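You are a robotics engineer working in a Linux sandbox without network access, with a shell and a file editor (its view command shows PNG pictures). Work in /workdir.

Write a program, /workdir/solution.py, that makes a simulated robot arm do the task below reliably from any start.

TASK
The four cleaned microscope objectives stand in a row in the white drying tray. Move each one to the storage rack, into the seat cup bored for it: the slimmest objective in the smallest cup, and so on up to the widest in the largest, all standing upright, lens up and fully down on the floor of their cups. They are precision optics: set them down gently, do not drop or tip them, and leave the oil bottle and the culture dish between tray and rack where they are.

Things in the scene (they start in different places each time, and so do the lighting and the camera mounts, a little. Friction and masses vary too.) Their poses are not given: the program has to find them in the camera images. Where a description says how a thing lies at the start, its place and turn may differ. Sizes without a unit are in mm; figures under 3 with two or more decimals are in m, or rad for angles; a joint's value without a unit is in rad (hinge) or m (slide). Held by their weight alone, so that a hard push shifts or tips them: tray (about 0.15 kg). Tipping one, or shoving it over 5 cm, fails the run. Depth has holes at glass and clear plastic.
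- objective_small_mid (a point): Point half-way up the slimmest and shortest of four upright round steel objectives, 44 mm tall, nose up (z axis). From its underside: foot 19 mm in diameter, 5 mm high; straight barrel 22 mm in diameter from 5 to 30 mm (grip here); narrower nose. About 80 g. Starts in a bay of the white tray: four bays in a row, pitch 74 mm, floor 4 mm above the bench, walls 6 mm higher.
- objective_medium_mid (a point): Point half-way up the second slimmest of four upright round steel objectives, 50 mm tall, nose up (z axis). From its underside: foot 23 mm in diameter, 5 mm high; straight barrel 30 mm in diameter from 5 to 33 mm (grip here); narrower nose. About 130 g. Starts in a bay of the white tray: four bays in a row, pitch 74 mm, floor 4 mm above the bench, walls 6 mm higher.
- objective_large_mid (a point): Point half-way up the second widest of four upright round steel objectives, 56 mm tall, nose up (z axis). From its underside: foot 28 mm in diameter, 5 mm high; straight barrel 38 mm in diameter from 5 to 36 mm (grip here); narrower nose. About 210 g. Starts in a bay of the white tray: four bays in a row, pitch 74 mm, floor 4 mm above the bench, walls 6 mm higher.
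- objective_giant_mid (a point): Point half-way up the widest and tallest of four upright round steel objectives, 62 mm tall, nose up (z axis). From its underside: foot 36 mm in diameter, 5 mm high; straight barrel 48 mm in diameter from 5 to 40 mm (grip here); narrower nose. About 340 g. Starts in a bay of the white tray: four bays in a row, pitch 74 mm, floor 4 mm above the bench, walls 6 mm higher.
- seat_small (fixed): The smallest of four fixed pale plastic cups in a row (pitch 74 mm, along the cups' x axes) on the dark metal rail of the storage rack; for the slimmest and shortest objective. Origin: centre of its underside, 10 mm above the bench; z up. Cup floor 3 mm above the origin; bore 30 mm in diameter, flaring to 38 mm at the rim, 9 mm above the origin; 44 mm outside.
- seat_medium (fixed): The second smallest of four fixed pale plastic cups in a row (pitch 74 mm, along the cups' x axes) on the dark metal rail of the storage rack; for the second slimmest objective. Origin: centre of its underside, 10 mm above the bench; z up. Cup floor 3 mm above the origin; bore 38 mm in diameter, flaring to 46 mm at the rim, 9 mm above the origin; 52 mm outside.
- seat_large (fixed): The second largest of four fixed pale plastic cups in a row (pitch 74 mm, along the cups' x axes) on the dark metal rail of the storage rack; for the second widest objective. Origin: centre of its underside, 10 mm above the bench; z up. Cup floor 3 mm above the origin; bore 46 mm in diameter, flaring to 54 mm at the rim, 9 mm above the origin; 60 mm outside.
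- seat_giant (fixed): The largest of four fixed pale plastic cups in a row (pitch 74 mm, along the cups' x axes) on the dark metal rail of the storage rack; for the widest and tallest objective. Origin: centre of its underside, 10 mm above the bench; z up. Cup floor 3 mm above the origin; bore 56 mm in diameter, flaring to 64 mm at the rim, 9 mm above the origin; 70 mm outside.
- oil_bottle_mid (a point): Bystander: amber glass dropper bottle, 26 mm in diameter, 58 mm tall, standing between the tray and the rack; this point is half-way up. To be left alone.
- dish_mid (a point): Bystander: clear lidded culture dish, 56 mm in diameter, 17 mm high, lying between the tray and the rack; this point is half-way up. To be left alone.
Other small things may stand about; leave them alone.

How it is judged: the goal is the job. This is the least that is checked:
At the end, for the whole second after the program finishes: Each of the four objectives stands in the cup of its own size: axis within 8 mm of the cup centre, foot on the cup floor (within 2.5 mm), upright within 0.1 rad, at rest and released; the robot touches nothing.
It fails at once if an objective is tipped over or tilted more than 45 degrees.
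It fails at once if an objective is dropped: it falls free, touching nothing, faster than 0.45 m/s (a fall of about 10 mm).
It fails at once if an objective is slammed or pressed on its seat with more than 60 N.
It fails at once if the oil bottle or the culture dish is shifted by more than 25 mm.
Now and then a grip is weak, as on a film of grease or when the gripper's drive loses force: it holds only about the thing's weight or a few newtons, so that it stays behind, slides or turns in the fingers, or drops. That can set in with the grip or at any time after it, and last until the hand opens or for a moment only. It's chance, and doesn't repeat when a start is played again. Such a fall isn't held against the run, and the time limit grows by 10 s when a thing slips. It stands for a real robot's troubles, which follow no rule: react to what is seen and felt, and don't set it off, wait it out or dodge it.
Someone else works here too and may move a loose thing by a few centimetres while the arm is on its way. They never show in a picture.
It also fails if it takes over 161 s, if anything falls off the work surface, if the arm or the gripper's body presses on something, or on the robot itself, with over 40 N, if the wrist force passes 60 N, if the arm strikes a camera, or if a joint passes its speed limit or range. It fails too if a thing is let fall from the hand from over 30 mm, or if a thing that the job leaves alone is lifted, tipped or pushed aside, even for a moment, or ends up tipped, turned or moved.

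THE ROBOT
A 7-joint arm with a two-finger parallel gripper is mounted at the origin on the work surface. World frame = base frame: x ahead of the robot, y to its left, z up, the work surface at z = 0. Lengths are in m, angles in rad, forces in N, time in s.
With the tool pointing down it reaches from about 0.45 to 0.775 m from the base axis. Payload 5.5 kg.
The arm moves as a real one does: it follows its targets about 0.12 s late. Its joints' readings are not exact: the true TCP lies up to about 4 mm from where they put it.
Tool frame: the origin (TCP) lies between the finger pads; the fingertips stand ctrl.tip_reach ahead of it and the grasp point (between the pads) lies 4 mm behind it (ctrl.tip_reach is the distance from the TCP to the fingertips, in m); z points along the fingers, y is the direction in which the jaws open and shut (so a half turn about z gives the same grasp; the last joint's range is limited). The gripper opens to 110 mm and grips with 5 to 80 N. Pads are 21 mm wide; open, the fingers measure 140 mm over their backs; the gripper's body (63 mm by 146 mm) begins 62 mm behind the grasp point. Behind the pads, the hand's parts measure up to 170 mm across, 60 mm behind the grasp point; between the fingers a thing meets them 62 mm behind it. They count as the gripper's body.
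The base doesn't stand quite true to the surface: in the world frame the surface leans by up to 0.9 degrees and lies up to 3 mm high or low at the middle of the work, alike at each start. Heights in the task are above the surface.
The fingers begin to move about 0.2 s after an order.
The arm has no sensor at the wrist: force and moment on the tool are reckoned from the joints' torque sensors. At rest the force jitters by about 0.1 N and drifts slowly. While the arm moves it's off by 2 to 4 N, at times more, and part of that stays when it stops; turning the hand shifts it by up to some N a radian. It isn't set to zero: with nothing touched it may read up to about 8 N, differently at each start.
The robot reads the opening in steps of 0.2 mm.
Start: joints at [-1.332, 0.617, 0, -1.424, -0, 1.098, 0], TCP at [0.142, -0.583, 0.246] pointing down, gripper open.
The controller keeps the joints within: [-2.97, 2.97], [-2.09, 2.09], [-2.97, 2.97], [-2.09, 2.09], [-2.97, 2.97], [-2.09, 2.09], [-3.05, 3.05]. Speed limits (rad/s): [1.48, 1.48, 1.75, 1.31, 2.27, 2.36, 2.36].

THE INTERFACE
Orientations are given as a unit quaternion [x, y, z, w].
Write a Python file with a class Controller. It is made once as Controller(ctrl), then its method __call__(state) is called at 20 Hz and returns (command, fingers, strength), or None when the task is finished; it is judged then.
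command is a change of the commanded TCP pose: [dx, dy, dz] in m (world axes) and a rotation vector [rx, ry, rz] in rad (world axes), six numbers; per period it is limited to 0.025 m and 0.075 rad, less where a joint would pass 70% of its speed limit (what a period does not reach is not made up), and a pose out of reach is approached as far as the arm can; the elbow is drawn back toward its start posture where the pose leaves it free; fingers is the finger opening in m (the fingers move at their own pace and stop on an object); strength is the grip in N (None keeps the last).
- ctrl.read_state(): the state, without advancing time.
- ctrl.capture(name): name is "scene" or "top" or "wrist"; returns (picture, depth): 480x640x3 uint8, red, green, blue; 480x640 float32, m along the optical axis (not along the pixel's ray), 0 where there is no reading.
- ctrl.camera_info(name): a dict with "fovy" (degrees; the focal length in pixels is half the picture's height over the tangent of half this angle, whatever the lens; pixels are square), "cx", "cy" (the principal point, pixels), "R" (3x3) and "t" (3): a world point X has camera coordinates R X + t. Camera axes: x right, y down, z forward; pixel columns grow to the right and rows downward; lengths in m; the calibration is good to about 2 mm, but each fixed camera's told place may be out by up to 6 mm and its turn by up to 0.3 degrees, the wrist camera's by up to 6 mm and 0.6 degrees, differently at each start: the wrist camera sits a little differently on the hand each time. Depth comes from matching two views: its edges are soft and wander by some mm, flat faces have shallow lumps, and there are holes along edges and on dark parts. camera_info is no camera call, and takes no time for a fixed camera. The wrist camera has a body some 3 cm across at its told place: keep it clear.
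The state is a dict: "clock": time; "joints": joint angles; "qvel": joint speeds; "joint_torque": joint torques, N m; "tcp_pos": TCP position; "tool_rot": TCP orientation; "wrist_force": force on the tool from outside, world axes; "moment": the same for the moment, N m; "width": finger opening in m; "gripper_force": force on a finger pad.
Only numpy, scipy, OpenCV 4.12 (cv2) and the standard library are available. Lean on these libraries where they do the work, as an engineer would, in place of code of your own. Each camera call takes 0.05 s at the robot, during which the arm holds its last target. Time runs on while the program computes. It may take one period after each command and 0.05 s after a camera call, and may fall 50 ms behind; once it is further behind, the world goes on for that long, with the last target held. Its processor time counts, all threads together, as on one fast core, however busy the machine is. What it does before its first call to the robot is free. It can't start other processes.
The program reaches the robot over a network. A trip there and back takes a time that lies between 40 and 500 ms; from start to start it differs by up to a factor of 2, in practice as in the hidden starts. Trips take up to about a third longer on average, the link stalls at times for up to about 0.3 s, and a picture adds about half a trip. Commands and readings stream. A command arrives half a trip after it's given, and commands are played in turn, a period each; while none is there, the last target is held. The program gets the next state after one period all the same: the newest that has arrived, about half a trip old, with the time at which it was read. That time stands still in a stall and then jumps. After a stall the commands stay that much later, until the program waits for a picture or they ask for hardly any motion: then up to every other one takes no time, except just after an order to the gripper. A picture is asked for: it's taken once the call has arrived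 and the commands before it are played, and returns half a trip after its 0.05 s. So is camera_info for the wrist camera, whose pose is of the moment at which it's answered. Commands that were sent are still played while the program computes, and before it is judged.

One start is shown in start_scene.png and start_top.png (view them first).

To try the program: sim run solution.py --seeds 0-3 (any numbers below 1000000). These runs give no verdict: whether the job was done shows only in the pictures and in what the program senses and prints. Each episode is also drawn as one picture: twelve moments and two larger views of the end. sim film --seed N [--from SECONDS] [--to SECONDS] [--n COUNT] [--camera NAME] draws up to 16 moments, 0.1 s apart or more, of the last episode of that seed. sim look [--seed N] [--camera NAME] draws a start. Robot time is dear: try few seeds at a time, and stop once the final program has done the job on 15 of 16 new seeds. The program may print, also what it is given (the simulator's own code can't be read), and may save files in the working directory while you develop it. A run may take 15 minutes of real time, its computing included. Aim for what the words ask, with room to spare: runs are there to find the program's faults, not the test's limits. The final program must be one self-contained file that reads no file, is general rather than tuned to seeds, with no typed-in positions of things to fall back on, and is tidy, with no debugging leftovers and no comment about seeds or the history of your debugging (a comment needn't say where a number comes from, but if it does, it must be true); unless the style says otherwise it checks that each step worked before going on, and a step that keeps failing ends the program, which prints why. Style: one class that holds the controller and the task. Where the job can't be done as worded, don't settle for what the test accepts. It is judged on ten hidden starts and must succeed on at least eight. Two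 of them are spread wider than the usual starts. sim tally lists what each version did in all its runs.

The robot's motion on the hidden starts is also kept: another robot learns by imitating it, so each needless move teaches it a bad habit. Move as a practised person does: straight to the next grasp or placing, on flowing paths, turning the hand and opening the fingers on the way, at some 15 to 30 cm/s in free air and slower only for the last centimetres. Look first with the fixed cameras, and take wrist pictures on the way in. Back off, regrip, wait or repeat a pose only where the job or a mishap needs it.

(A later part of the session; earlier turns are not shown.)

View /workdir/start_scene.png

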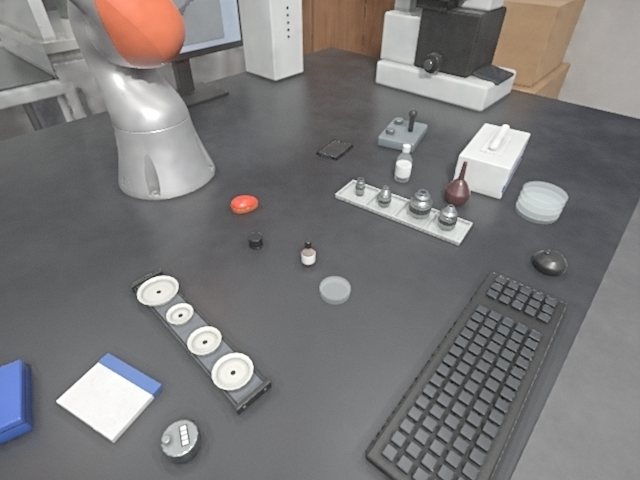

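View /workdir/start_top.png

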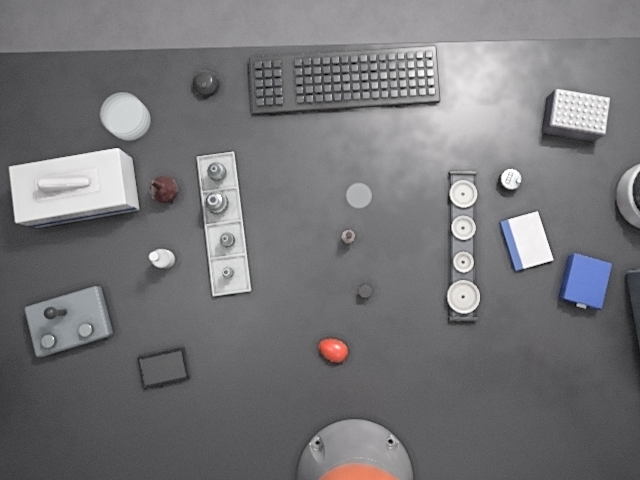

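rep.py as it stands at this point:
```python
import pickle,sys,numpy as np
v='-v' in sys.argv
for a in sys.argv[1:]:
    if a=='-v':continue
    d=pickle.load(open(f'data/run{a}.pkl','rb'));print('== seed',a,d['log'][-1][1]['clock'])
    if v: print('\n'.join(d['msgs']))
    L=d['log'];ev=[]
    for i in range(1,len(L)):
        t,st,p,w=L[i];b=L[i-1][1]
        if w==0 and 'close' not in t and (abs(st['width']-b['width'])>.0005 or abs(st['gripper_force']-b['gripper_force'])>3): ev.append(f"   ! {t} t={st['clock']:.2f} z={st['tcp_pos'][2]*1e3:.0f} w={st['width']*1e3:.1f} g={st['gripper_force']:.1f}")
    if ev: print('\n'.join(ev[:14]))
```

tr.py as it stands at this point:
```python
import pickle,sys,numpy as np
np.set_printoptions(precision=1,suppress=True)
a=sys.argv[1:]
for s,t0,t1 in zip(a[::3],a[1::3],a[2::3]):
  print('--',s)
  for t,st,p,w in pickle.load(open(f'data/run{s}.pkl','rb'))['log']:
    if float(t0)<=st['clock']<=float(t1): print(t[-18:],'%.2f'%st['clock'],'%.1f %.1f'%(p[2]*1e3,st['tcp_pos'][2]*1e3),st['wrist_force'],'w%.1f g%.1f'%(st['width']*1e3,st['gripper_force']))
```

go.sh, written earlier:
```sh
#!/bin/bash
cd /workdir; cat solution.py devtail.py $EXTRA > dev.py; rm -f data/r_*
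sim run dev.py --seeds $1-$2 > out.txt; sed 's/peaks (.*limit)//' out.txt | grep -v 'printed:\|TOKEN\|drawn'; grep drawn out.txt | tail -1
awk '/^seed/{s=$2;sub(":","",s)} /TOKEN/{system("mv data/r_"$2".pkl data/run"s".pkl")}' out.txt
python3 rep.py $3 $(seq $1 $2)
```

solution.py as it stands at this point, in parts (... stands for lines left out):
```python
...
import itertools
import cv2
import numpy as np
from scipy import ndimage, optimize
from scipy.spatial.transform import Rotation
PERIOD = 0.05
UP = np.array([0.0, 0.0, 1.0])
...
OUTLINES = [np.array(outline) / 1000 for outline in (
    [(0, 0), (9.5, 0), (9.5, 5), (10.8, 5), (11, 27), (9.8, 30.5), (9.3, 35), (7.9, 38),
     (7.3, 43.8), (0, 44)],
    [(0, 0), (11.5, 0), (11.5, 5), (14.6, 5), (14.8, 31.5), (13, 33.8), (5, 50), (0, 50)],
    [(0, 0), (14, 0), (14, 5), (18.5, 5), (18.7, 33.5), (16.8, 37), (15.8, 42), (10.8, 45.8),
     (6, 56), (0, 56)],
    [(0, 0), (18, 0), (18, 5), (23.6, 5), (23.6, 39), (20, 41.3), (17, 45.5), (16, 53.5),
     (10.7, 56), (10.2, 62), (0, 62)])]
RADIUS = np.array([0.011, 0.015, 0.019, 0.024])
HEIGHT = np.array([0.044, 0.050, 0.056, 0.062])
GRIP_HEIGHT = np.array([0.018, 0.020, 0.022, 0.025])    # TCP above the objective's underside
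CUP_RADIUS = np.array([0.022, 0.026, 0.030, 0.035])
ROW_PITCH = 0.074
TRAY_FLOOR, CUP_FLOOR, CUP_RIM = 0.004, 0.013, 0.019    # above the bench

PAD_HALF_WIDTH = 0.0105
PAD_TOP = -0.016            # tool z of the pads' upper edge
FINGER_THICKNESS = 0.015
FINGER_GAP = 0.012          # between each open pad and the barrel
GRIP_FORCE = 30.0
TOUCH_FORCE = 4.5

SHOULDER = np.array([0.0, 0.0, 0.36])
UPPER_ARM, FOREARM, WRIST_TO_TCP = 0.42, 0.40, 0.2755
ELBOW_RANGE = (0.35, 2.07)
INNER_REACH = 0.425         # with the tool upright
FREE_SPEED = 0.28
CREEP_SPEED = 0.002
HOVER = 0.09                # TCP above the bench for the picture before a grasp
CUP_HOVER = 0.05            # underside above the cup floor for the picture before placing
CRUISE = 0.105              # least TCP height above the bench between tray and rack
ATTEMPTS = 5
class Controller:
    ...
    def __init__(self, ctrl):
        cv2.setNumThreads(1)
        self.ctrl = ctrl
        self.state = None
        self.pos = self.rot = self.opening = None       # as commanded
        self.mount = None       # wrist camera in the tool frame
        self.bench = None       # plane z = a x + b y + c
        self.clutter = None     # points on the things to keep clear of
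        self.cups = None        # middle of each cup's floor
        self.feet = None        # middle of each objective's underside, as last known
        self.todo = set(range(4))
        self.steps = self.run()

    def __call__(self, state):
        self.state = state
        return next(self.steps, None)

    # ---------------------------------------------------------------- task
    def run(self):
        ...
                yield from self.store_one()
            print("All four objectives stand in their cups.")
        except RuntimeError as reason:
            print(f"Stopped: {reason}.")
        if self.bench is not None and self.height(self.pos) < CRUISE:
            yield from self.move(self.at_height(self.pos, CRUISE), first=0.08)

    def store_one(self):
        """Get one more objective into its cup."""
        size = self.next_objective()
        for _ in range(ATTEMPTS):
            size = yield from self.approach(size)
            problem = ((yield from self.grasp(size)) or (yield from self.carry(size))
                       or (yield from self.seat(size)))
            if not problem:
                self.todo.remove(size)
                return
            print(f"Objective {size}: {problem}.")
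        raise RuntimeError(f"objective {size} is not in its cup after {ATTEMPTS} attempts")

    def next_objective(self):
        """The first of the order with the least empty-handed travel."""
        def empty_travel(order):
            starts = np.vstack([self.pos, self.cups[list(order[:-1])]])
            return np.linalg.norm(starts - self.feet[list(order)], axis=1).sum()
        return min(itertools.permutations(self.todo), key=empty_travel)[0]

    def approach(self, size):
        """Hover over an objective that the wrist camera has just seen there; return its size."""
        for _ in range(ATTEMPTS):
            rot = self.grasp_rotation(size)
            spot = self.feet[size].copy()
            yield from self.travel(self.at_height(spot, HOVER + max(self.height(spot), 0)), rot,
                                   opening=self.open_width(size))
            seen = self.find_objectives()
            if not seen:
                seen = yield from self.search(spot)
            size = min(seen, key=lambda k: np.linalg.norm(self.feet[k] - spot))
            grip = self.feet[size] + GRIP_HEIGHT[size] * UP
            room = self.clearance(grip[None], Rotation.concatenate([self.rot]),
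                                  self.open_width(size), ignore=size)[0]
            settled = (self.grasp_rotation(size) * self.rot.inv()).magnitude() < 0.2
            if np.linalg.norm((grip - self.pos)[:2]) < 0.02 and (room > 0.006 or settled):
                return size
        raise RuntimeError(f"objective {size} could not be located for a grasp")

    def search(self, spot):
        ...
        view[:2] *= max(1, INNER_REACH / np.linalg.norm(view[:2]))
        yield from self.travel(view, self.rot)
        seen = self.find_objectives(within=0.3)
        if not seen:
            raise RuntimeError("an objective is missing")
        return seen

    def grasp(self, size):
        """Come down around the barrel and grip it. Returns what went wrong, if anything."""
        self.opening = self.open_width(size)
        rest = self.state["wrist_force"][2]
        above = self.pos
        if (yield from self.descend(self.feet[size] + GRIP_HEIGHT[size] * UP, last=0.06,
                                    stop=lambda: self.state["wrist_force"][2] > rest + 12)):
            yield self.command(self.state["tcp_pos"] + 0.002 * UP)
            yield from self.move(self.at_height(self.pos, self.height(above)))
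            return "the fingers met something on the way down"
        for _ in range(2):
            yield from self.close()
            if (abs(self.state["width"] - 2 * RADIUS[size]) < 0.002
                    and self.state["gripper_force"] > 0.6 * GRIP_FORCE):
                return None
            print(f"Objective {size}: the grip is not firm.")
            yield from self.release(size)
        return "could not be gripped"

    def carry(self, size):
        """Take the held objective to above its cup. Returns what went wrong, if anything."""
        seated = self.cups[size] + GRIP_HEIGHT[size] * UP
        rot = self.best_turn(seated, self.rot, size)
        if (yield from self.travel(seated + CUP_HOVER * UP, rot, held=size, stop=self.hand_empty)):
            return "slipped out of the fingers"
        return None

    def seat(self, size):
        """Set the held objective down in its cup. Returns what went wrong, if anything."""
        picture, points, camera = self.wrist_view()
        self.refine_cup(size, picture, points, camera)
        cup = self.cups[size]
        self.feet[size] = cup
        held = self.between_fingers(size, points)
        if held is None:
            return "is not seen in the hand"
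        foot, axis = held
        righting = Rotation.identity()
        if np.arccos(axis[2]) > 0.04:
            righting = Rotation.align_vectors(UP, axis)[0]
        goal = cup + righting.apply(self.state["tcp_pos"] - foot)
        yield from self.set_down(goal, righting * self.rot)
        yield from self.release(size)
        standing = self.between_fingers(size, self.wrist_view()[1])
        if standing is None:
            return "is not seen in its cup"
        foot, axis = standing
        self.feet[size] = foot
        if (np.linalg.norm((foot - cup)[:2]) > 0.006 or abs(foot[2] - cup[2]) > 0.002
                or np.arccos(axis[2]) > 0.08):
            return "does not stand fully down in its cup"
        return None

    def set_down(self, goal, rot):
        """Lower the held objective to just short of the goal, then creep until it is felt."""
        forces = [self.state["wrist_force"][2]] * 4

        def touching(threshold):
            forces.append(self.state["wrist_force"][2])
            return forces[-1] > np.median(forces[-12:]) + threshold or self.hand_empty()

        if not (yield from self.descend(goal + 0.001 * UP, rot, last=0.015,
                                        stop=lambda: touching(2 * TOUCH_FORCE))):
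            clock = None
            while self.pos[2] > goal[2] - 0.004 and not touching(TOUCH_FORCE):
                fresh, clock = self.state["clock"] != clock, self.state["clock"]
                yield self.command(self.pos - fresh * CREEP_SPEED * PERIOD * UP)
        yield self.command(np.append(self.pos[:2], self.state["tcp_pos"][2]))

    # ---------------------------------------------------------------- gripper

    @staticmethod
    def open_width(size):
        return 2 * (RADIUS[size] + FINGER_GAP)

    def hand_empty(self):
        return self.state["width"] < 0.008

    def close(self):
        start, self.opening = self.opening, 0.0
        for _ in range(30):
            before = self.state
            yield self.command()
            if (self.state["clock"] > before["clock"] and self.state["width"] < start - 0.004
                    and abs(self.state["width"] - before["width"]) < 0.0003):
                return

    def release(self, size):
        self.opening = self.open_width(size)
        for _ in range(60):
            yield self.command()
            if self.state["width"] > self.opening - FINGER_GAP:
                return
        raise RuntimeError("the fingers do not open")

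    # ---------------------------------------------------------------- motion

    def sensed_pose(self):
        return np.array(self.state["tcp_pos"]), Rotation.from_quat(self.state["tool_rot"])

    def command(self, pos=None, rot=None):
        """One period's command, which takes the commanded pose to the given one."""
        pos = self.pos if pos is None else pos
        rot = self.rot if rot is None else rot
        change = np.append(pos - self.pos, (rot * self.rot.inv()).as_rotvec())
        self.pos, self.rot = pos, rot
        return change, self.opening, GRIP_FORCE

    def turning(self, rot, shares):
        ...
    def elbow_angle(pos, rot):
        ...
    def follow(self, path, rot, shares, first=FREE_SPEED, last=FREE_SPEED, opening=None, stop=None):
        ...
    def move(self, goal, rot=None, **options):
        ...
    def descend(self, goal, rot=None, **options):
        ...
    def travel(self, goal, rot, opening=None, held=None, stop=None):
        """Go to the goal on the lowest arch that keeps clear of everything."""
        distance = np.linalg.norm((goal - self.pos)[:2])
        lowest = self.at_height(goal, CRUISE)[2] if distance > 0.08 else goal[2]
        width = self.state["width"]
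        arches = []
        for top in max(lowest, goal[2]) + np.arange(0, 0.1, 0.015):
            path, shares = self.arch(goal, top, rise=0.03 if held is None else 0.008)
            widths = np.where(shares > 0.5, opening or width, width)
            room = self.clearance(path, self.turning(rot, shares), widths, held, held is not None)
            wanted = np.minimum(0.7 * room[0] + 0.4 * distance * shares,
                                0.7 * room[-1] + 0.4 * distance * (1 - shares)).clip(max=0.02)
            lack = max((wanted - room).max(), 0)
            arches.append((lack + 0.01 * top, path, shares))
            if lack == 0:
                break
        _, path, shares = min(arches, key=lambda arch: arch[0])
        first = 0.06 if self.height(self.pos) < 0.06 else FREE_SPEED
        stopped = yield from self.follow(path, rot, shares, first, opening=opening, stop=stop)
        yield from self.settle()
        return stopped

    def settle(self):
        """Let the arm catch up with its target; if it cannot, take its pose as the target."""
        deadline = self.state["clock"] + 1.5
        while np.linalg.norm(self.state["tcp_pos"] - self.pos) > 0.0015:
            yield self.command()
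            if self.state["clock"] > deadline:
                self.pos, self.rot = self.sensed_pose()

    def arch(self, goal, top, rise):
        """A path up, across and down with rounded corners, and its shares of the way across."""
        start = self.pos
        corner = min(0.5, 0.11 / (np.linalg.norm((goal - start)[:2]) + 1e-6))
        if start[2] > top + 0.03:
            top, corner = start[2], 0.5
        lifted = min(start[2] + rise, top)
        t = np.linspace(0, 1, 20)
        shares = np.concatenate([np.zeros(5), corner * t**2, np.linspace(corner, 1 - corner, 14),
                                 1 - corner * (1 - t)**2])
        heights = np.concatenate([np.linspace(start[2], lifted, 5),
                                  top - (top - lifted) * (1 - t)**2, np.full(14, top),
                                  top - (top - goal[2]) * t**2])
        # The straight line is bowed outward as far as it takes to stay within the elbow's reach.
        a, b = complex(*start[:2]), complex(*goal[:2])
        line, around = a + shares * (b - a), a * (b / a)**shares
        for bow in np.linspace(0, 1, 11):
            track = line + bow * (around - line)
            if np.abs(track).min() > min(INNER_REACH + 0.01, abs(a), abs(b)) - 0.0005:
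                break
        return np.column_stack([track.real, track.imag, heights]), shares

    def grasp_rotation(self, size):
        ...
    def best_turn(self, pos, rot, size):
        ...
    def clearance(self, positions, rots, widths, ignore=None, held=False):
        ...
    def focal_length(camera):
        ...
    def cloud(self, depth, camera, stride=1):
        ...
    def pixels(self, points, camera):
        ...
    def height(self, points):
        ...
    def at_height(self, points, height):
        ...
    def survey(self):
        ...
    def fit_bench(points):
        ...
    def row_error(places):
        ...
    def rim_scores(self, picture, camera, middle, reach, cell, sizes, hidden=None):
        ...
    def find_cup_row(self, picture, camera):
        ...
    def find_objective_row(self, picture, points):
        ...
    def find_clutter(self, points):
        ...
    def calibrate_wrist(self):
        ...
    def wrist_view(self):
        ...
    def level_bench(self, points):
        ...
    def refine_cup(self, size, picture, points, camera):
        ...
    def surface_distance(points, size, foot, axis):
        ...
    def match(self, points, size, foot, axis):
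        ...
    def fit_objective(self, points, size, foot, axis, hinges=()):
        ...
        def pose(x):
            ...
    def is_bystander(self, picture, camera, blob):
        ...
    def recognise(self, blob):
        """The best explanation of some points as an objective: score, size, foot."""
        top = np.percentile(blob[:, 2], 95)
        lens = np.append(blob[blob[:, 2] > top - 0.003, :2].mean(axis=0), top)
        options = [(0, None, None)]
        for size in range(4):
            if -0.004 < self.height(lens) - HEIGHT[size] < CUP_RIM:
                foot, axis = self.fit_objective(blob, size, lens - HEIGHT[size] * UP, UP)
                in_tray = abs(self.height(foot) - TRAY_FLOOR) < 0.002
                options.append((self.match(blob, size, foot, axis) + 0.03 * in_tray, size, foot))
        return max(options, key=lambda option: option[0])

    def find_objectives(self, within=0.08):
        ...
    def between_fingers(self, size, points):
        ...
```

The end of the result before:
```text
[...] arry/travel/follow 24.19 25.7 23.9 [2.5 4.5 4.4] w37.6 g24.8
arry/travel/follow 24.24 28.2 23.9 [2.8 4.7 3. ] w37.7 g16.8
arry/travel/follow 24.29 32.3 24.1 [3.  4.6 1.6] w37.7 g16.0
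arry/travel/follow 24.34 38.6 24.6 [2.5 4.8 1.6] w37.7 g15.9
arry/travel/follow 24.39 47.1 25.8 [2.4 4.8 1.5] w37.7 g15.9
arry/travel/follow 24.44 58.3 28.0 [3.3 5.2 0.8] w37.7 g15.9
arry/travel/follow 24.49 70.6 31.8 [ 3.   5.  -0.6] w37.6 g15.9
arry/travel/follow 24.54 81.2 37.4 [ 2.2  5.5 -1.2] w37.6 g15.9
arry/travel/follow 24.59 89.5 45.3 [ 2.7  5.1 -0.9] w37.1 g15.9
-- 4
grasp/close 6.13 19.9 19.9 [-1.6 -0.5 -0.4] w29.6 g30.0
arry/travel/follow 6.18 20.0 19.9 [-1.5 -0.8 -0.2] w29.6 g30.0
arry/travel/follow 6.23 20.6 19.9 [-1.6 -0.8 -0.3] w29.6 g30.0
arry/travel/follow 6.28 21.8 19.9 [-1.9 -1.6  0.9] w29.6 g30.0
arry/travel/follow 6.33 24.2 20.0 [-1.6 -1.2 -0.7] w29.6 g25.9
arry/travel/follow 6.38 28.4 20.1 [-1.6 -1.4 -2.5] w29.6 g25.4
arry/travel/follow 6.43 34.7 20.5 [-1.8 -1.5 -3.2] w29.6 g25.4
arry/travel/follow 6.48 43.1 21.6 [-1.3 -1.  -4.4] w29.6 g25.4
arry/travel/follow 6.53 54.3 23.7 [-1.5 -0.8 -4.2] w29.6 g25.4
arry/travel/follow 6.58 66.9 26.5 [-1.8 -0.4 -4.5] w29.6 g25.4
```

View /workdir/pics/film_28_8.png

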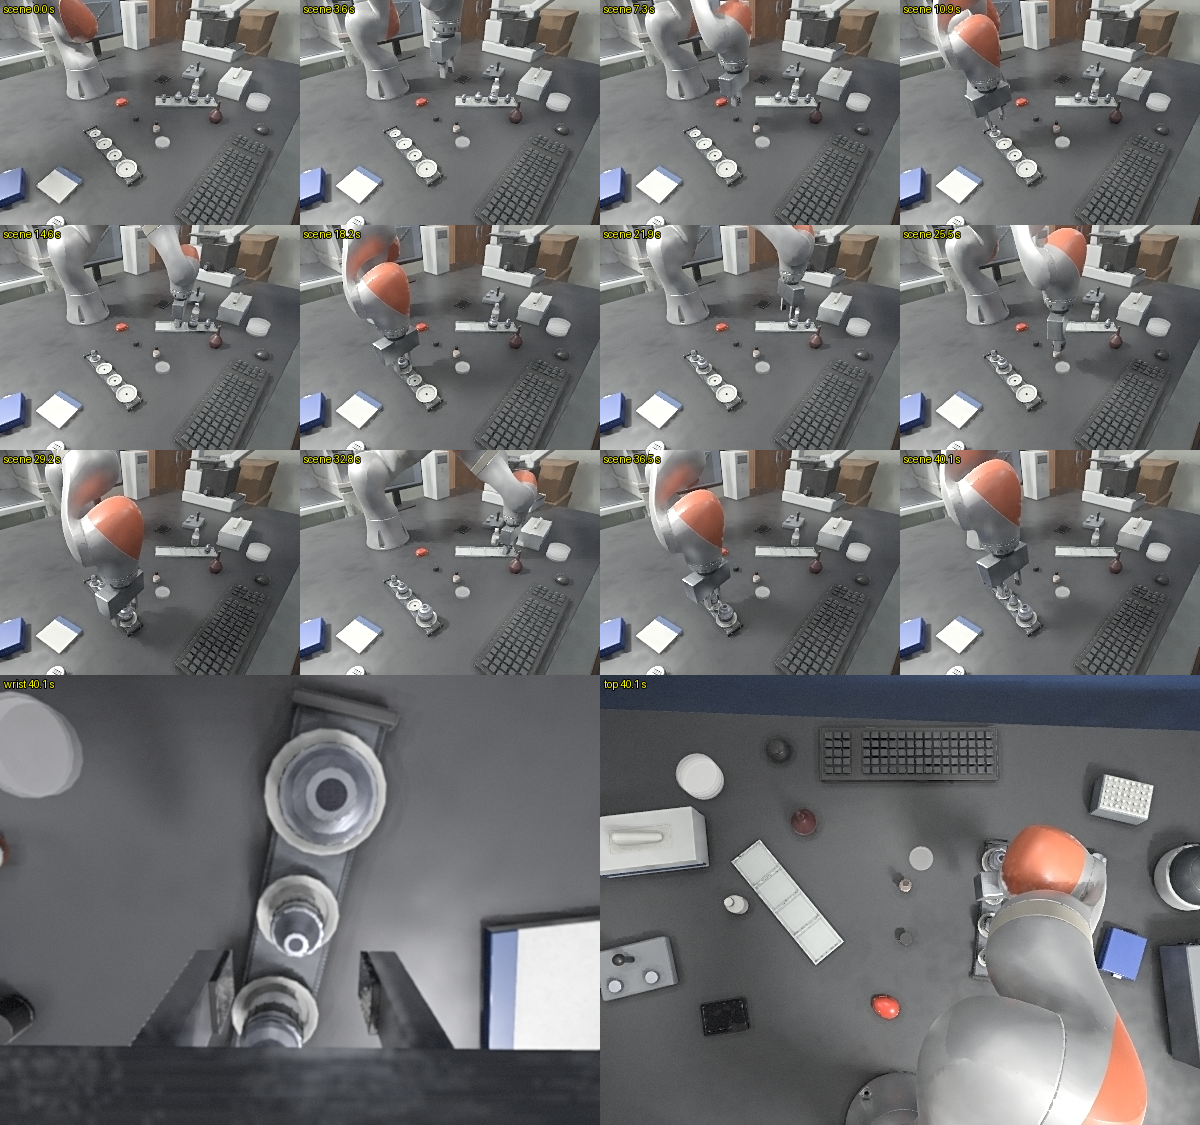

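```bash
cd /workdir; python3 - <<'E'
s=open('solution.py').read()
def rep(a,b):
    global s
    assert s.count(a)==1,a
    s=s.replace(a,b)
def sect(a,b,new):
    global s
    i=s.index(a);j=s.index(b,i);s=s[:i]+new+s[j:]
rep("GRIP_FORCE = 30.0","GRIP_FORCE = 15.0           # light enough that the barrel slides before it is pressed hard\nRESCUE_FORCE = 60.0         # while the grip is felt to be weak")
rep("""        self.mount = None ""","""        self.strength = GRIP_FORCE
        self.mount = None """)
rep("return change, self.opening, GRIP_FORCE","return change, self.opening, self.strength")
sect("    def store_one","    def next_objective",'''    def store_one(self):
        """Get one more objective into its cup."""
        size = self.next_objective()
        for _ in range(ATTEMPTS):
            if not self.at_hand(size):
                size = yield from self.approach(size)
            problem = ((yield from self.grasp(size)) or (yield from self.carry(size))
                       or (yield from self.seat(size)))
            if not problem:
                self.todo.remove(size)
                return
            print(f"The {NAMES[size]} objective {problem}.")
        raise RuntimeError(f"the {NAMES[size]} objective is not seated after {ATTEMPTS} attempts")

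    def at_hand(self, size):
        """Whether the objective is still seen standing between the open fingers."""
        if self.opening == 0 or np.linalg.norm(self.pos - self.feet[size]) > 0.04:
            return False
        pose = self.between_fingers(size, self.wrist_view()[1])
        if pose is not None:
            self.feet[size] = pose[0] + GRIP_HEIGHT[size] * (pose[1] - UP)
        return pose is not None

''')
rep('f"objective {size} could not be located for a grasp"','f"the {NAMES[size]} objective could not be located for a grasp"')
rep("RADIUS = np.array([0.011","NAMES = (\"small\", \"medium\", \"large\", \"giant\")\nRADIUS = np.array([0.011")
sect("    def grasp(self","    # ---------------------------------------------------------------- gripper",'''    def grasp(self, size):
        """Come down around the barrel and grip it. Returns what went wrong, if anything."""
        self.opening = self.open_width(size)
        above, goal = self.pos, self.feet[size] + GRIP_HEIGHT[size] * UP
        limit = self.state["wrist_force"][2] + 12
        if np.linalg.norm(goal - above) > 0.003 and (yield from self.descend(
                goal, last=0.06, stop=lambda: self.state["wrist_force"][2] > limit)):
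            yield self.command(self.state["tcp_pos"] + 0.002 * UP)
            yield from self.move(np.append(self.pos[:2], above[2]))
            return "was not reached: the fingers met something"
        yield from self.close()
        if abs(self.state["width"] - 2 * RADIUS[size]) > 0.002 or self.grip_weak():
            yield from self.release(size)
            return "was not gripped firmly"
        return None

    def carry(self, size):
        """Take the held objective to above its cup. Returns what went wrong, if anything."""
        start, seated = self.pos, self.cups[size] + GRIP_HEIGHT[size] * UP

        def barely_lifted():
            return np.linalg.norm(self.pos - start) < 0.02

        def trouble():
            if self.grip_weak() and not barely_lifted():
                self.strength = RESCUE_FORCE
            if self.state["width"] > 2 * RADIUS[size] - 0.003:
                self.feet[size] = self.at_height(self.state["tcp_pos"], TRAY_FLOOR)
            return self.hand_empty() or (self.grip_weak() and barely_lifted())

        rot = self.best_turn(seated, self.rot, size)
        if not (yield from self.travel(seated + CUP_HOVER * UP, rot, held=size, stop=trouble)):
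            return None
        if self.hand_empty():
            return "slipped out of the fingers"
        yield from self.move(start, last=0.02)
        yield from self.release(size)
        return "was put back because the grip weakened"

    def seat(self, size):
        """Set the held objective down in its cup. Returns what went wrong, if anything."""
        picture, points, camera = self.wrist_view()
        self.refine_cup(size, picture, points, camera)
        cup = self.feet[size] = self.cups[size]
        for _ in range(ATTEMPTS):
            held = self.between_fingers(size, points)
            if held is None or self.hand_empty():
                return "slipped out of the fingers over its cup"
            foot, axis = held
            righting = Rotation.identity()
            if np.arccos(axis[2]) > 0.07:
                righting = Rotation.align_vectors(UP, axis)[0]
            goal = cup + righting.apply(self.state["tcp_pos"] - foot)
            if (yield from self.set_down(goal, righting * self.rot)):
                break
            yield from self.settle()
            points = self.wrist_view()[1]
        else:
            raise RuntimeError(f"the {NAMES[size]} objective keeps sliding in the fingers")
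        yield from self.release(size)
        standing = self.between_fingers(size, self.wrist_view()[1])
        if standing is None or not self.is_seated(size, *standing):
            return "does not stand fully down in its cup"
        return None

    def is_seated(self, size, foot, axis):
        offset = foot - self.cups[size]
        return np.hypot(*offset[:2]) < 0.005 and abs(offset[2]) < 0.002 and axis[2] > np.cos(0.1)

    def set_down(self, goal, rot):
        """Lower the held objective to just short of the goal, then creep until the floor is felt.

        Returns False if the grip changed on the way down, so that the objective may have slid.
        """
        forces = [self.state["wrist_force"][2]] * 4
        was_weak = self.grip_weak()

        def touching(threshold):
            forces.append(self.state["wrist_force"][2])
            return forces[-1] > np.median(forces[-12:]) + threshold

        def grip_changed():
            return self.grip_weak() != was_weak or self.hand_empty()

        if not (yield from self.descend(goal + 0.0008 * UP, rot, last=0.012,
                                        stop=lambda: touching(2 * TOUCH_FORCE) or grip_changed())):
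            clock = None
            while self.pos[2] > goal[2] - 0.002 and not touching(TOUCH_FORCE):
                fresh, clock = self.state["clock"] != clock, self.state["clock"]
                yield self.command(self.pos - fresh * CREEP_SPEED * PERIOD * UP)
        elif grip_changed():
            yield self.command(np.append(self.pos[:2], np.clip(
                goal[2] + 0.01, self.pos[2], self.state["tcp_pos"][2])))
            return False
        yield self.command(np.append(self.pos[:2], self.state["tcp_pos"][2]))
        return self.pos[2] < goal[2] + 0.003

''')
rep("Returns False if the grip changed on the way down, so that the objective may have slid.","Returns False if the objective may have slid: the grip changed, or it touched too early.")
rep("""    def close(self):""","""    def grip_weak(self):
        return self.state["gripper_force"] < 0.95 * self.strength

    def close(self):""")
rep("""        self.opening = self.open_width(size)
        for _ in range(60)""","""        self.opening = self.open_width(size)
        for _ in range(60)""")
rep("""        self.state = state
        return next""","""        self.state = state
        if self.opening or not self.grip_weak():
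            self.strength = GRIP_FORCE
        return next""")
rep("""        stopped = yield from self.follow(path, rot, shares, first, opening=opening, stop=stop)
        yield from self.settle()
""","""        stopped = yield from self.follow(path, rot, shares, first, opening=opening, stop=stop)
        if not stopped:
            yield from self.settle()
""")
rep("self.arch(goal, top, rise=0.03 if held is None else 0.008)","self.arch(goal, top)")
rep("def arch(self, goal, top, rise)","def arch(self, goal, top)")
rep("start[2] + rise","start[2] + 0.03")
rep("""            if -0.004 < self.height(lens) - HEIGHT[size] < CUP_RIM:""","""            if -0.004 < self.height(lens) - HEIGHT[size] < highest_ground:""")
rep("""        options = [(0, None, None)]""","""        at_rack = np.linalg.norm((self.cups - lens)[:, :2], axis=1).min() < 0.045
        highest_ground = (CUP_RIM if at_rack else TRAY_FLOOR) + 0.004
        options = [(0, None, None)]""")
open('solution.py','w').write(s)
E
sed -i 's/>3): ev/>.7): ev/' rep.py; ./go.sh 11 22
```

```text
seed 11: ran (39.57 s, 0.26 s of it while the program computed)
  : {'wrist_N': 12.98, 'joint_speed': 0.51}
    All four objectives stand in their cups.
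seed 12: ran (38.34 s, 0.27 s of it while the program computed)
  : {'wrist_N': 10.23, 'joint_speed': 0.52}
    The medium objective was put back because the grip weakened.
    All four objectives stand in their cups.
seed 13: ran (39.98 s, 0.25 s of it while the program computed)
  : {'wrist_N': 10.98, 'joint_speed': 0.53}
    All four objectives stand in their cups.
seed 14: ran (32.92 s, 0.18 s of it while the program computed)
  : {'wrist_N': 11.93, 'joint_speed': 0.46}
    All four objectives stand in their cups.
seed 15: ran (34.7 s, 0.24 s of it while the program computed)
  : {'wrist_N': 13.41, 'joint_speed': 0.53}
    All four objectives stand in their cups.
seed 16: ran (35.91 s, 0.19 s of it while the program computed)
  : {'wrist_N': 14.76, 'joint_speed': 0.53}
    All four objectives stand in their cups.
seed 17: ran (37.46 s, 0.27 s of it while the program computed)
  : {'wrist_N': 16.04, 'joint_speed': 0.42}
    All four objectives stand in their cups.
seed 18: ran (30.28 s, 0.25 s of it while the program computed)
  : {'wrist_N': 11.41, 'joint_speed': 0.42}
    All four objectives stand in their cups.
seed 19: ran (40.2 s, 0.2 s of it while the program computed)
  : {'wrist_N': 14.51, 'joint_speed': 0.53}
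    The giant objective slipped out of the fingers.
    The giant objective was put back because the grip weakened.
    The large objective slipped out of the fingers.
    All four objectives stand in their cups.
seed 20: ran (34.94 s, 0.24 s of it while the program computed)
  : {'wrist_N': 14.17, 'joint_speed': 0.5}
    All four objectives stand in their cups.
seed 21: ran (36.47 s, 0.17 s of it while the program computed)
  : {'wrist_N': 10.43, 'joint_speed': 0.45}
    All four objectives stand in their cups.
seed 22: ran (36.77 s, 0.19 s of it while the program computed)
  : {'wrist_N': 18.27, 'joint_speed': 0.43}
    All four objectives stand in their cups.
12 run
seed 22 drawn, picture: /workdir/pics/film_40_22.png
== seed 11 38.1667
   ! seat/set_down/set_down t=19.96 z=31 w=21.7 g=17.4
   ! seat/set_down/set_down t=20.00 z=31 w=21.7 g=18.3
== seed 12 36.7833
   ! carry/move/follow t=21.75 z=24 w=29.7 g=13.9
   ! carry/move/follow t=21.80 z=24 w=29.7 g=13.1
== seed 13 38.5833
== seed 14 31.575
== seed 15 33.3083
== seed 16 34.55
== seed 17 36.05
== seed 18 28.9083
== seed 19 38.825
   ! carry/travel/follow t=13.22 z=57 w=43.4 g=7.0
   ! carry/travel/follow t=13.27 z=68 w=32.9 g=14.9
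   ! carry/travel/follow t=13.32 z=82 w=14.9 g=0.0
   ! approach/travel/follow t=13.38 z=92 w=5.2 g=0.0
   ! approach/travel/follow t=13.42 z=99 w=2.2 g=0.0
   ! approach/travel/follow t=13.47 z=106 w=0.7 g=0.0
   ! carry/move/follow t=16.12 z=31 w=47.8 g=10.6
   ! carry/travel/follow t=32.00 z=55 w=32.4 g=14.9
   ! carry/travel/follow t=32.05 z=66 w=14.2 g=16.7
   ! approach/travel/follow t=32.10 z=76 w=5.2 g=0.0
   ! approach/travel/follow t=32.15 z=84 w=1.8 g=0.0
   ! approach/travel/follow t=32.20 z=91 w=0.7 g=0.0
== seed 20 33.5417
== seed 21 35.125
   ! seat/set_down/set_down t=17.32 z=32 w=21.7 g=9.2
   ! seat/set_down/set_down t=17.37 z=32 w=21.7 g=8.0
   ! seat/set_down/set_down t=17.91 z=31 w=21.7 g=15.0
== seed 22 35.425
```

```bash
cd /workdir; python3 rep.py -v 19 | grep -v '!'; python3 rep.py -v $(seq 11 22) | grep 'touch' | awk '{printf $4" "}'; echo; python3 rep.py -v $(seq 11 22) | grep 'find\|==' | cut -c1-110; python3 tr.py 19 12.6 14.6 19 15.8 17.6
```

View /workdir/pics/film_40_19.png

```text
== seed 19 38.825
4.15 find 3:[-4.1 -9.  -0.3] 0:[-6.4 -8.1 -1.2] m 0.79 yaw -0.63
7.33   cup 0 [-2.  -6.5 -1.7] 0.37 h 12.9
7.33   between 0 tool [ 0.4 -0.  18.1] tilt mrad [ 8.5 -1. ] cup [ 1.5  6.6 51.6] m 0.94
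8.88   touch dz 0.0
9.38   between 0 tool [-0.2  0.1 18. ] tilt mrad [21.6  8.3] cup [ 0.7 -0.1  0.1] m 0.94
11.32 find 3:[ 0.  -0.7 -0.7] m 0.92 yaw -0.37
14.63 find 3:[ 1.   4.5 -0.2] m 0.92 yaw -0.37
17.13   between 3 tool [-0.1  0.1 25.4] tilt mrad [12.   5.8] cup [ 180.1 -273.    -5.8] m 0.94
19.78   cup 3 [ 0.   0.5 -0.2] 0.33 h 12.9
19.78   between 3 tool [-0.2 -0.2 25.3] tilt mrad [14.9  9.4] cup [ 0.  -0.8 50. ] m 0.94
21.43   touch dz -0.2
21.94   between 3 tool [ 0.1 -0.2 25.2] tilt mrad [9.2 9. ] cup [-0.3  0.  -0.1] m 0.94
23.48 find 2:[-0.6 -8.9 -1.1] 1:[ -3.4 -11.   -1.8] m 0.77 yaw -0.31
26.47   cup 1 [ 0.  -0.5  0.3] 0.35 h 12.9
26.47   between 1 tool [-0.3  0.  20.1] tilt mrad [41.3  4.1] cup [ 0.3  0.5 49.6] m 0.93
28.16   touch dz -0.3
28.66   between 1 tool [ 0.  -0.3 20.1] tilt mrad [25.9 16.9] cup [-0.4 -0.3 -0.3] m 0.94
30.30 find 2:[-0.3 -1.1 -0.5] m 0.69 yaw -0.09
32.89 find 2:[ 0.6  2.8 -0.1] m 0.65 yaw -0.09
35.98   cup 2 [2.  0.  0.2] 0.34 h 13.0
35.98   between 2 tool [ 0.2 -0.4 22.4] tilt mrad [-3.7 15.3] cup [-2.4 -0.4 49.3] m 0.94
37.68   touch dz -0.4
38.18   between 2 tool [ 0.1 -0.4 22.4] tilt mrad [-0.1 19.4] cup [ 0.1 -0.  -0.3] m 0.94
0.7 -0.5 0.7 0.4 -0.4 -0.0 -0.1 0.1 -0.6 -0.3 -0.4 0.1 0.0 0.3 -0.2 0.1 -0.3 0.2 -0.3 -0.1 0.8 -1.7 0.5 0.4 0.3 0.3 -0.1 0.1 1.0 0.7 0.7 0.5 0.0 -0.2 -0.3 -0.4 0.2 0.5 0.1 0.3 -0.4 -0.5 0.1 0.1 0.1 -0.2 -0.2 -0.0 
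== seed 11 38.1667
5.27 find 2:[ 8.4  4.  -0.3] 3:[ 8.5  6.3 -1. ] 0:[ 7.5 -1.4 -1.5] m 0.67 yaw 0.01
13.88 find 2:[0.8 1.1 0.2] 0:[0.9 1.  0.5] m 0.71 yaw 0.41
23.40 find 1:[11.   3.5 -0.8] 2:[-1.2 -2.6 -1. ] m 0.61 yaw -0.20
31.70 find 1:[-0.5 -1.2 -0.2] m 0.74 yaw -0.16
== seed 12 36.7833
3.60 find 3:[ 0.9 -5.5  2.6] 2:[-2.4 -7.1  2.2] m 0.65 yaw -0.19
12.33 find 1:[-0.  -4.7  2.3] 3:[ 0.5 -0.6 -0.3] m 0.93 yaw 0.05
20.45 find 0:[ 1.2 -2.9  2.6] 1:[ 0.1 -0.9 -0.1] m 0.72 yaw -0.01
30.27 find 0:[ 0.2 -1.  -0.2] m 0.73 yaw -0.06
== seed 13 38.5833
3.18 find 2:[-1.6 -7.8 -7.6] 3:[-2.2 -8.8 -8. ] m 0.92 yaw -0.55
12.43 find 1:[-3.1 -6.5 -8.7] 0:[ -3.8 -11.3  -8.7] m 0.72 yaw -0.24
22.23 find 0:[-0.1  2.5  1.5] 2:[ 0.3 -0.4 -0.4] m 0.67 yaw 0.15
31.76 find 0:[-0.3 -0.9 -0.5] m 0.73 yaw -0.74
== seed 14 31.575
3.02 find 0:[ 5.  -5.9  0. ] 1:[ 0.2 -3.6 -0.7] 2:[ 8.2 -7.1 -1.2] m 0.65 yaw -0.83
10.78 find 3:[ 5.3 -7.6 -0.4] 0:[-0.6 -1.8 -0.9] m 0.70 yaw 0.29
18.18 find 1:[-0.3 -0.9 -0.3] m 0.81 yaw 0.13
25.80 find 3:[ 0.6 -0.9 -0.2] m 0.92 yaw 0.15
== seed 15 33.3083
4.35 find 3:[ 3.2  0.5 -5.6] 1:[ 0.8 -2.7 -5.5] m 0.76 yaw -0.23
13.22 find 0:[ 0.1  1.8 -4.1] m 0.78 yaw -0.22
19.97 find 2:[ 4.4 -2.3 -4.6] 3:[ 0.4 -2.2  1. ] m 0.92 yaw -0.17
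27.20 find 3:[-0.3  0.8 -0.3] m 0.93 yaw -0.02
== seed 16 34.55
3.38 find 3:[6.3 3.8 7.4] 0:[-140.4  -22.6    7.5] m 0.74 yaw -0.30
11.68 find 2:[-0.5  0.8  7.6] m 0.74 yaw -0.04
20.73 find 1:[7.4 5.8 7.4] 3:[ 0.6 -1.7 -0.3] m 0.92 yaw 0.31
28.56 find 3:[-0.3  0.5  0.3] m 0.92 yaw 0.25
== seed 17 36.05
4.78 find 1:[ 7.2 -2.3 -3.8] 0:[ 9.7 -7.1 -4.2] m 0.73 yaw -0.04
13.29 find 3:[13.7 -6.2 -3.3] 2:[ 8.2 -5.6 -4.2] m 0.68 yaw -0.01
21.11 find 2:[0.4 0.5 0.2] 1:[-0.6 -1.7 -1.1] m 0.93 yaw -0.04
29.63 find 1:[0.1 0.5 0.7] m 0.74 yaw 0.03
== seed 18 28.9083
4.40 find 0:[-1.  -6.7  0.4] 1:[ 3.9 -9.1 -0.1] m 0.78 yaw -0.67
10.91 find 1:[ 0.6 -0.   0.1] m 0.68 yaw -0.25
17.29 find 2:[ 3.4 -5.   0. ] 3:[ 3.3 -5.8 -0.3] m 0.92 yaw -0.24
23.52 find 2:[-0.6 -0.8 -0.3] m 0.66 yaw -0.11
== seed 19 38.825
4.15 find 3:[-4.1 -9.  -0.3] 0:[-6.4 -8.1 -1.2] m 0.79 yaw -0.63
11.32 find 3:[ 0.  -0.7 -0.7] m 0.92 yaw -0.37
14.63 find 3:[ 1.   4.5 -0.2] m 0.92 yaw -0.37
23.48 find 2:[-0.6 -8.9 -1.1] 1:[ -3.4 -11.   -1.8] m 0.77 yaw -0.31
30.30 find 2:[-0.3 -1.1 -0.5] m 0.69 yaw -0.09
32.89 find 2:[ 0.6  2.8 -0.1] m 0.65 yaw -0.09
== seed 20 33.5417
3.48 find 2:[  2.    0.7 -13.1] 1:[  1.6  -0.4 -13.4] m 0.78 yaw -0.53
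11.57 find 0:[  3.2   0.3 -12.3] 3:[  3.6  -1.1 -12.5] m 0.92 yaw -0.01
19.23 find 3:[-0.2  2.2 -0.4] 2:[-0.  -1.7  0.1] m 0.66 yaw -0.09
27.07 find 3:[ 0.4 -1.2  0.2] m 0.92 yaw -0.03
== seed 21 35.125
4.65 find 0:[-0.2 -1.3 -8.3] 2:[-3.9 -3.9 -8.6] m 0.64 yaw 0.08
12.79 find 3:[-0.5 -1.7 -8.4] 0:[-0.1 -1.4  0.1] m 0.76 yaw 0.09
20.82 find 1:[-0.9 -6.2 -8.6] m 0.71 yaw 0.31
28.88 find 3:[ 0.4 -1.2 -0.4] m 0.93 yaw 0.54
== seed 22 35.425
2.87 find 3:[ 5.   2.2 -4. ] 0:[ 3.4 -0.3 -4.5] m 0.75 yaw -0.15
12.05 find 2:[ 4.4 -0.6 -4.1] 3:[ 1.1 -1.6 -0.4] m 0.93 yaw -0.02
20.43 find 1:[ 3.5 -0.4 -4.1] 2:[ 1.1 -1.  -0.5] m 0.61 yaw -0.03
28.90 find 1:[ 0.3 -1.2 -0. ] m 0.76 yaw 0.12
-- 19
arry/travel/follow 12.62 31.4 30.6 [-1.5 -3.6  6.1] w47.8 g15.0
arry/travel/follow 12.68 32.9 30.6 [-1.4 -3.5  6.1] w47.8 g15.0
arry/travel/follow 12.72 35.4 30.6 [-1.5 -3.7  5.9] w47.8 g15.0
arry/travel/follow 12.78 39.3 30.6 [-1.6 -3.8  5.8] w47.8 g15.0
arry/travel/follow 12.82 45.3 30.6 [-1.3 -3.9  5.3] w47.8 g15.0
arry/travel/follow 12.88 53.8 30.7 [-1.8 -3.7  4.1] w47.8 g15.0
arry/travel/follow 12.93 65.3 31.2 [-1.8 -3.3  3.7] w47.8 g15.0
arry/travel/follow 12.97 78.6 32.3 [-1.7 -2.4  3. ] w47.8 g15.0
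arry/travel/follow 13.03 90.4 34.2 [-2.6 -3.2  1.5] w47.8 g15.0
arry/travel/follow 13.07 99.7 36.7 [-2.5 -2.5  0.5] w47.8 g15.0
arry/travel/follow 13.12 106.3 42.2 [-2.1 -3.6  0.8] w47.6 g15.0
arry/travel/follow 13.18 110.9 49.3 [-0.6 -3.7  0.5] w47.4 g15.0
arry/travel/follow 13.22 114.1 56.9 [-1.7 -8.3  2.3] w43.4 g7.0
arry/travel/follow 13.27 116.3 68.2 [ 0.7 -5.8  3.4] w32.9 g14.9
arry/travel/follow 13.32 117.8 81.6 [-1.2 -7.6  0.9] w14.9 g0.0
oach/travel/follow 13.38 117.3 91.9 [-1.2 -6.6  5.8] w5.2 g0.0
oach/travel/follow 13.42 115.1 98.9 [-1.5 -4.9  5.9] w2.2 g0.0
oach/travel/follow 13.47 110.0 106.3 [-2.2 -4.3  4.1] w0.7 g0.0
oach/travel/follow 13.52 106.8 110.2 [-2.6 -4.5  5.3] w0.5 g0.0
oach/travel/follow 13.57 106.8 114.0 [-1.9 -5.8  2.5] w0.5 g0.0
oach/travel/follow 13.62 106.8 116.0 [-4.9 -0.4  3.7] w0.5 g0.0
oach/travel/follow 13.68 106.8 116.6 [-5.8 -2.4  5.3] w0.5 g0.0
oach/travel/follow 13.72 106.6 115.8 [-4.2 -3.3  6.5] w0.5 g0.0
oach/travel/follow 13.78 105.8 112.6 [-4.8 -1.8  5. ] w0.5 g0.0
oach/travel/follow 13.82 104.3 109.7 [-5.2  0.6  3.7] w0.5 g0.0
oach/travel/follow 13.88 101.8 108.0 [-4.5  0.1  4.3] w0.5 g0.0
oach/travel/follow 13.93 98.4 107.4 [-4.2 -2.1  4.4] w0.5 g0.0
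oach/travel/follow 13.97 96.3 107.1 [-4.  -3.   4.9] w0.5 g0.0
oach/travel/follow 14.03 95.8 106.8 [-3.8 -2.7  3.9] w0.5 g0.0
oach/travel/settle 14.07 95.8 106.2 [-1.3 -3.8  4.2] w0.5 g0.0
oach/travel/settle 14.12 95.8 105.0 [-2.  -5.1  3.9] w3.5 g0.0
oach/travel/settle 14.18 95.8 103.0 [-1.5 -4.5  4.9] w17.5 g0.0
oach/travel/settle 14.22 95.8 100.6 [-1.6 -5.4  5.1] w36.1 g0.0
oach/travel/settle 14.28 95.8 98.3 [-0.4 -3.6  4.1] w55.8 g0.0
oach/travel/settle 14.32 95.8 97.0 [-1.  -3.   5.2] w65.3 g0.0
asp/descend/follow 14.37 95.4 96.3 [-1.7 -2.6  6. ] w69.6 g0.0
-- 19
grasp/close 15.83 30.7 30.7 [-2.7 -4.6  5. ] w67.1 g0.0
grasp/close 15.88 30.7 30.7 [-2.8 -4.4  5.1] w54.9 g0.0
grasp/close 15.93 30.7 30.7 [-2.8 -4.5  5.1] w47.8 g15.0
arry/travel/follow 15.98 30.8 30.7 [-2.8 -4.4  5. ] w47.8 g15.0
arry/travel/follow 16.03 31.5 30.7 [-2.8 -4.3  4.9] w47.8 g15.0
arry/travel/follow 16.07 33.0 30.7 [-2.8 -4.5  4.9] w47.8 g15.0
carry/move/follow 16.12 32.9 30.6 [-2.6 -4.5  4.9] w47.8 g10.6
carry/move/follow 16.18 32.7 30.6 [-2.9 -4.5  5. ] w47.8 g9.9
carry/move/follow 16.23 32.2 30.6 [-2.8 -4.6  5. ] w47.8 g9.9
carry/move/follow 16.28 31.7 30.7 [-2.7 -4.7  4.8] w47.8 g9.9
carry/move/follow 16.33 31.2 30.8 [-2.7 -4.7  3.9] w47.8 g9.9
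carry/move/follow 16.38 30.8 31.2 [-3.1 -4.2  3.8] w47.8 g9.9
carry/move/follow 16.43 30.7 32.0 [-2.7 -3.8  3.7] w47.8 g9.9
carry/move/follow 16.48 30.7 32.3 [-3.2 -3.5  3.7] w47.8 g9.9
carry/release 16.53 30.7 32.2 [-2.8 -2.9  5.4] w47.8 g9.9
carry/release 16.58 30.7 31.9 [-2.7 -3.4  5.7] w47.8 g9.9
carry/release 16.63 30.7 31.5 [-3.  -3.3  5.2] w47.8 g9.9
carry/release 16.68 30.7 31.1 [-2.8 -3.3  5.3] w47.8 g9.9
carry/release 16.73 30.7 30.9 [-2.7 -3.3  5.5] w47.8 g9.9
carry/release 16.78 30.7 30.8 [-3.  -3.3  5.7] w47.8 g9.9
carry/release 16.83 30.7 30.7 [-3.3 -3.3  5.8] w47.8 g9.9
carry/release 16.88 30.7 30.7 [-3.1 -3.3  4.7] w52.6 g0.0
grasp/close 16.93 30.7 30.7 [-3.  -3.4  5. ] w63.1 g0.0
grasp/close 17.18 30.7 30.7 [-2.9 -3.3  4.9] w72.0 g0.0
grasp/close 17.23 30.7 30.7 [-3.  -3.4  4.8] w72.0 g0.0
grasp/close 17.28 30.7 30.7 [-3.2 -3.3  4.9] w72.0 g0.0
grasp/close 17.32 30.7 30.7 [-3.1 -3.4  4.9] w72.0 g0.0
grasp/close 17.38 30.7 30.7 [-3.1 -3.4  4.8] w72.0 g0.0
grasp/close 17.43 30.7 30.7 [-3.1 -3.3  4.9] w63.0 g0.0
grasp/close 17.48 30.7 30.7 [-3.2 -3.3  4.9] w49.1 g0.0
grasp/close 17.53 30.7 30.7 [-3.  -2.9  5.3] w47.8 g15.0
arry/travel/follow 17.58 30.8 30.7 [-3.2 -3.   5.1] w47.8 g15.0
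```

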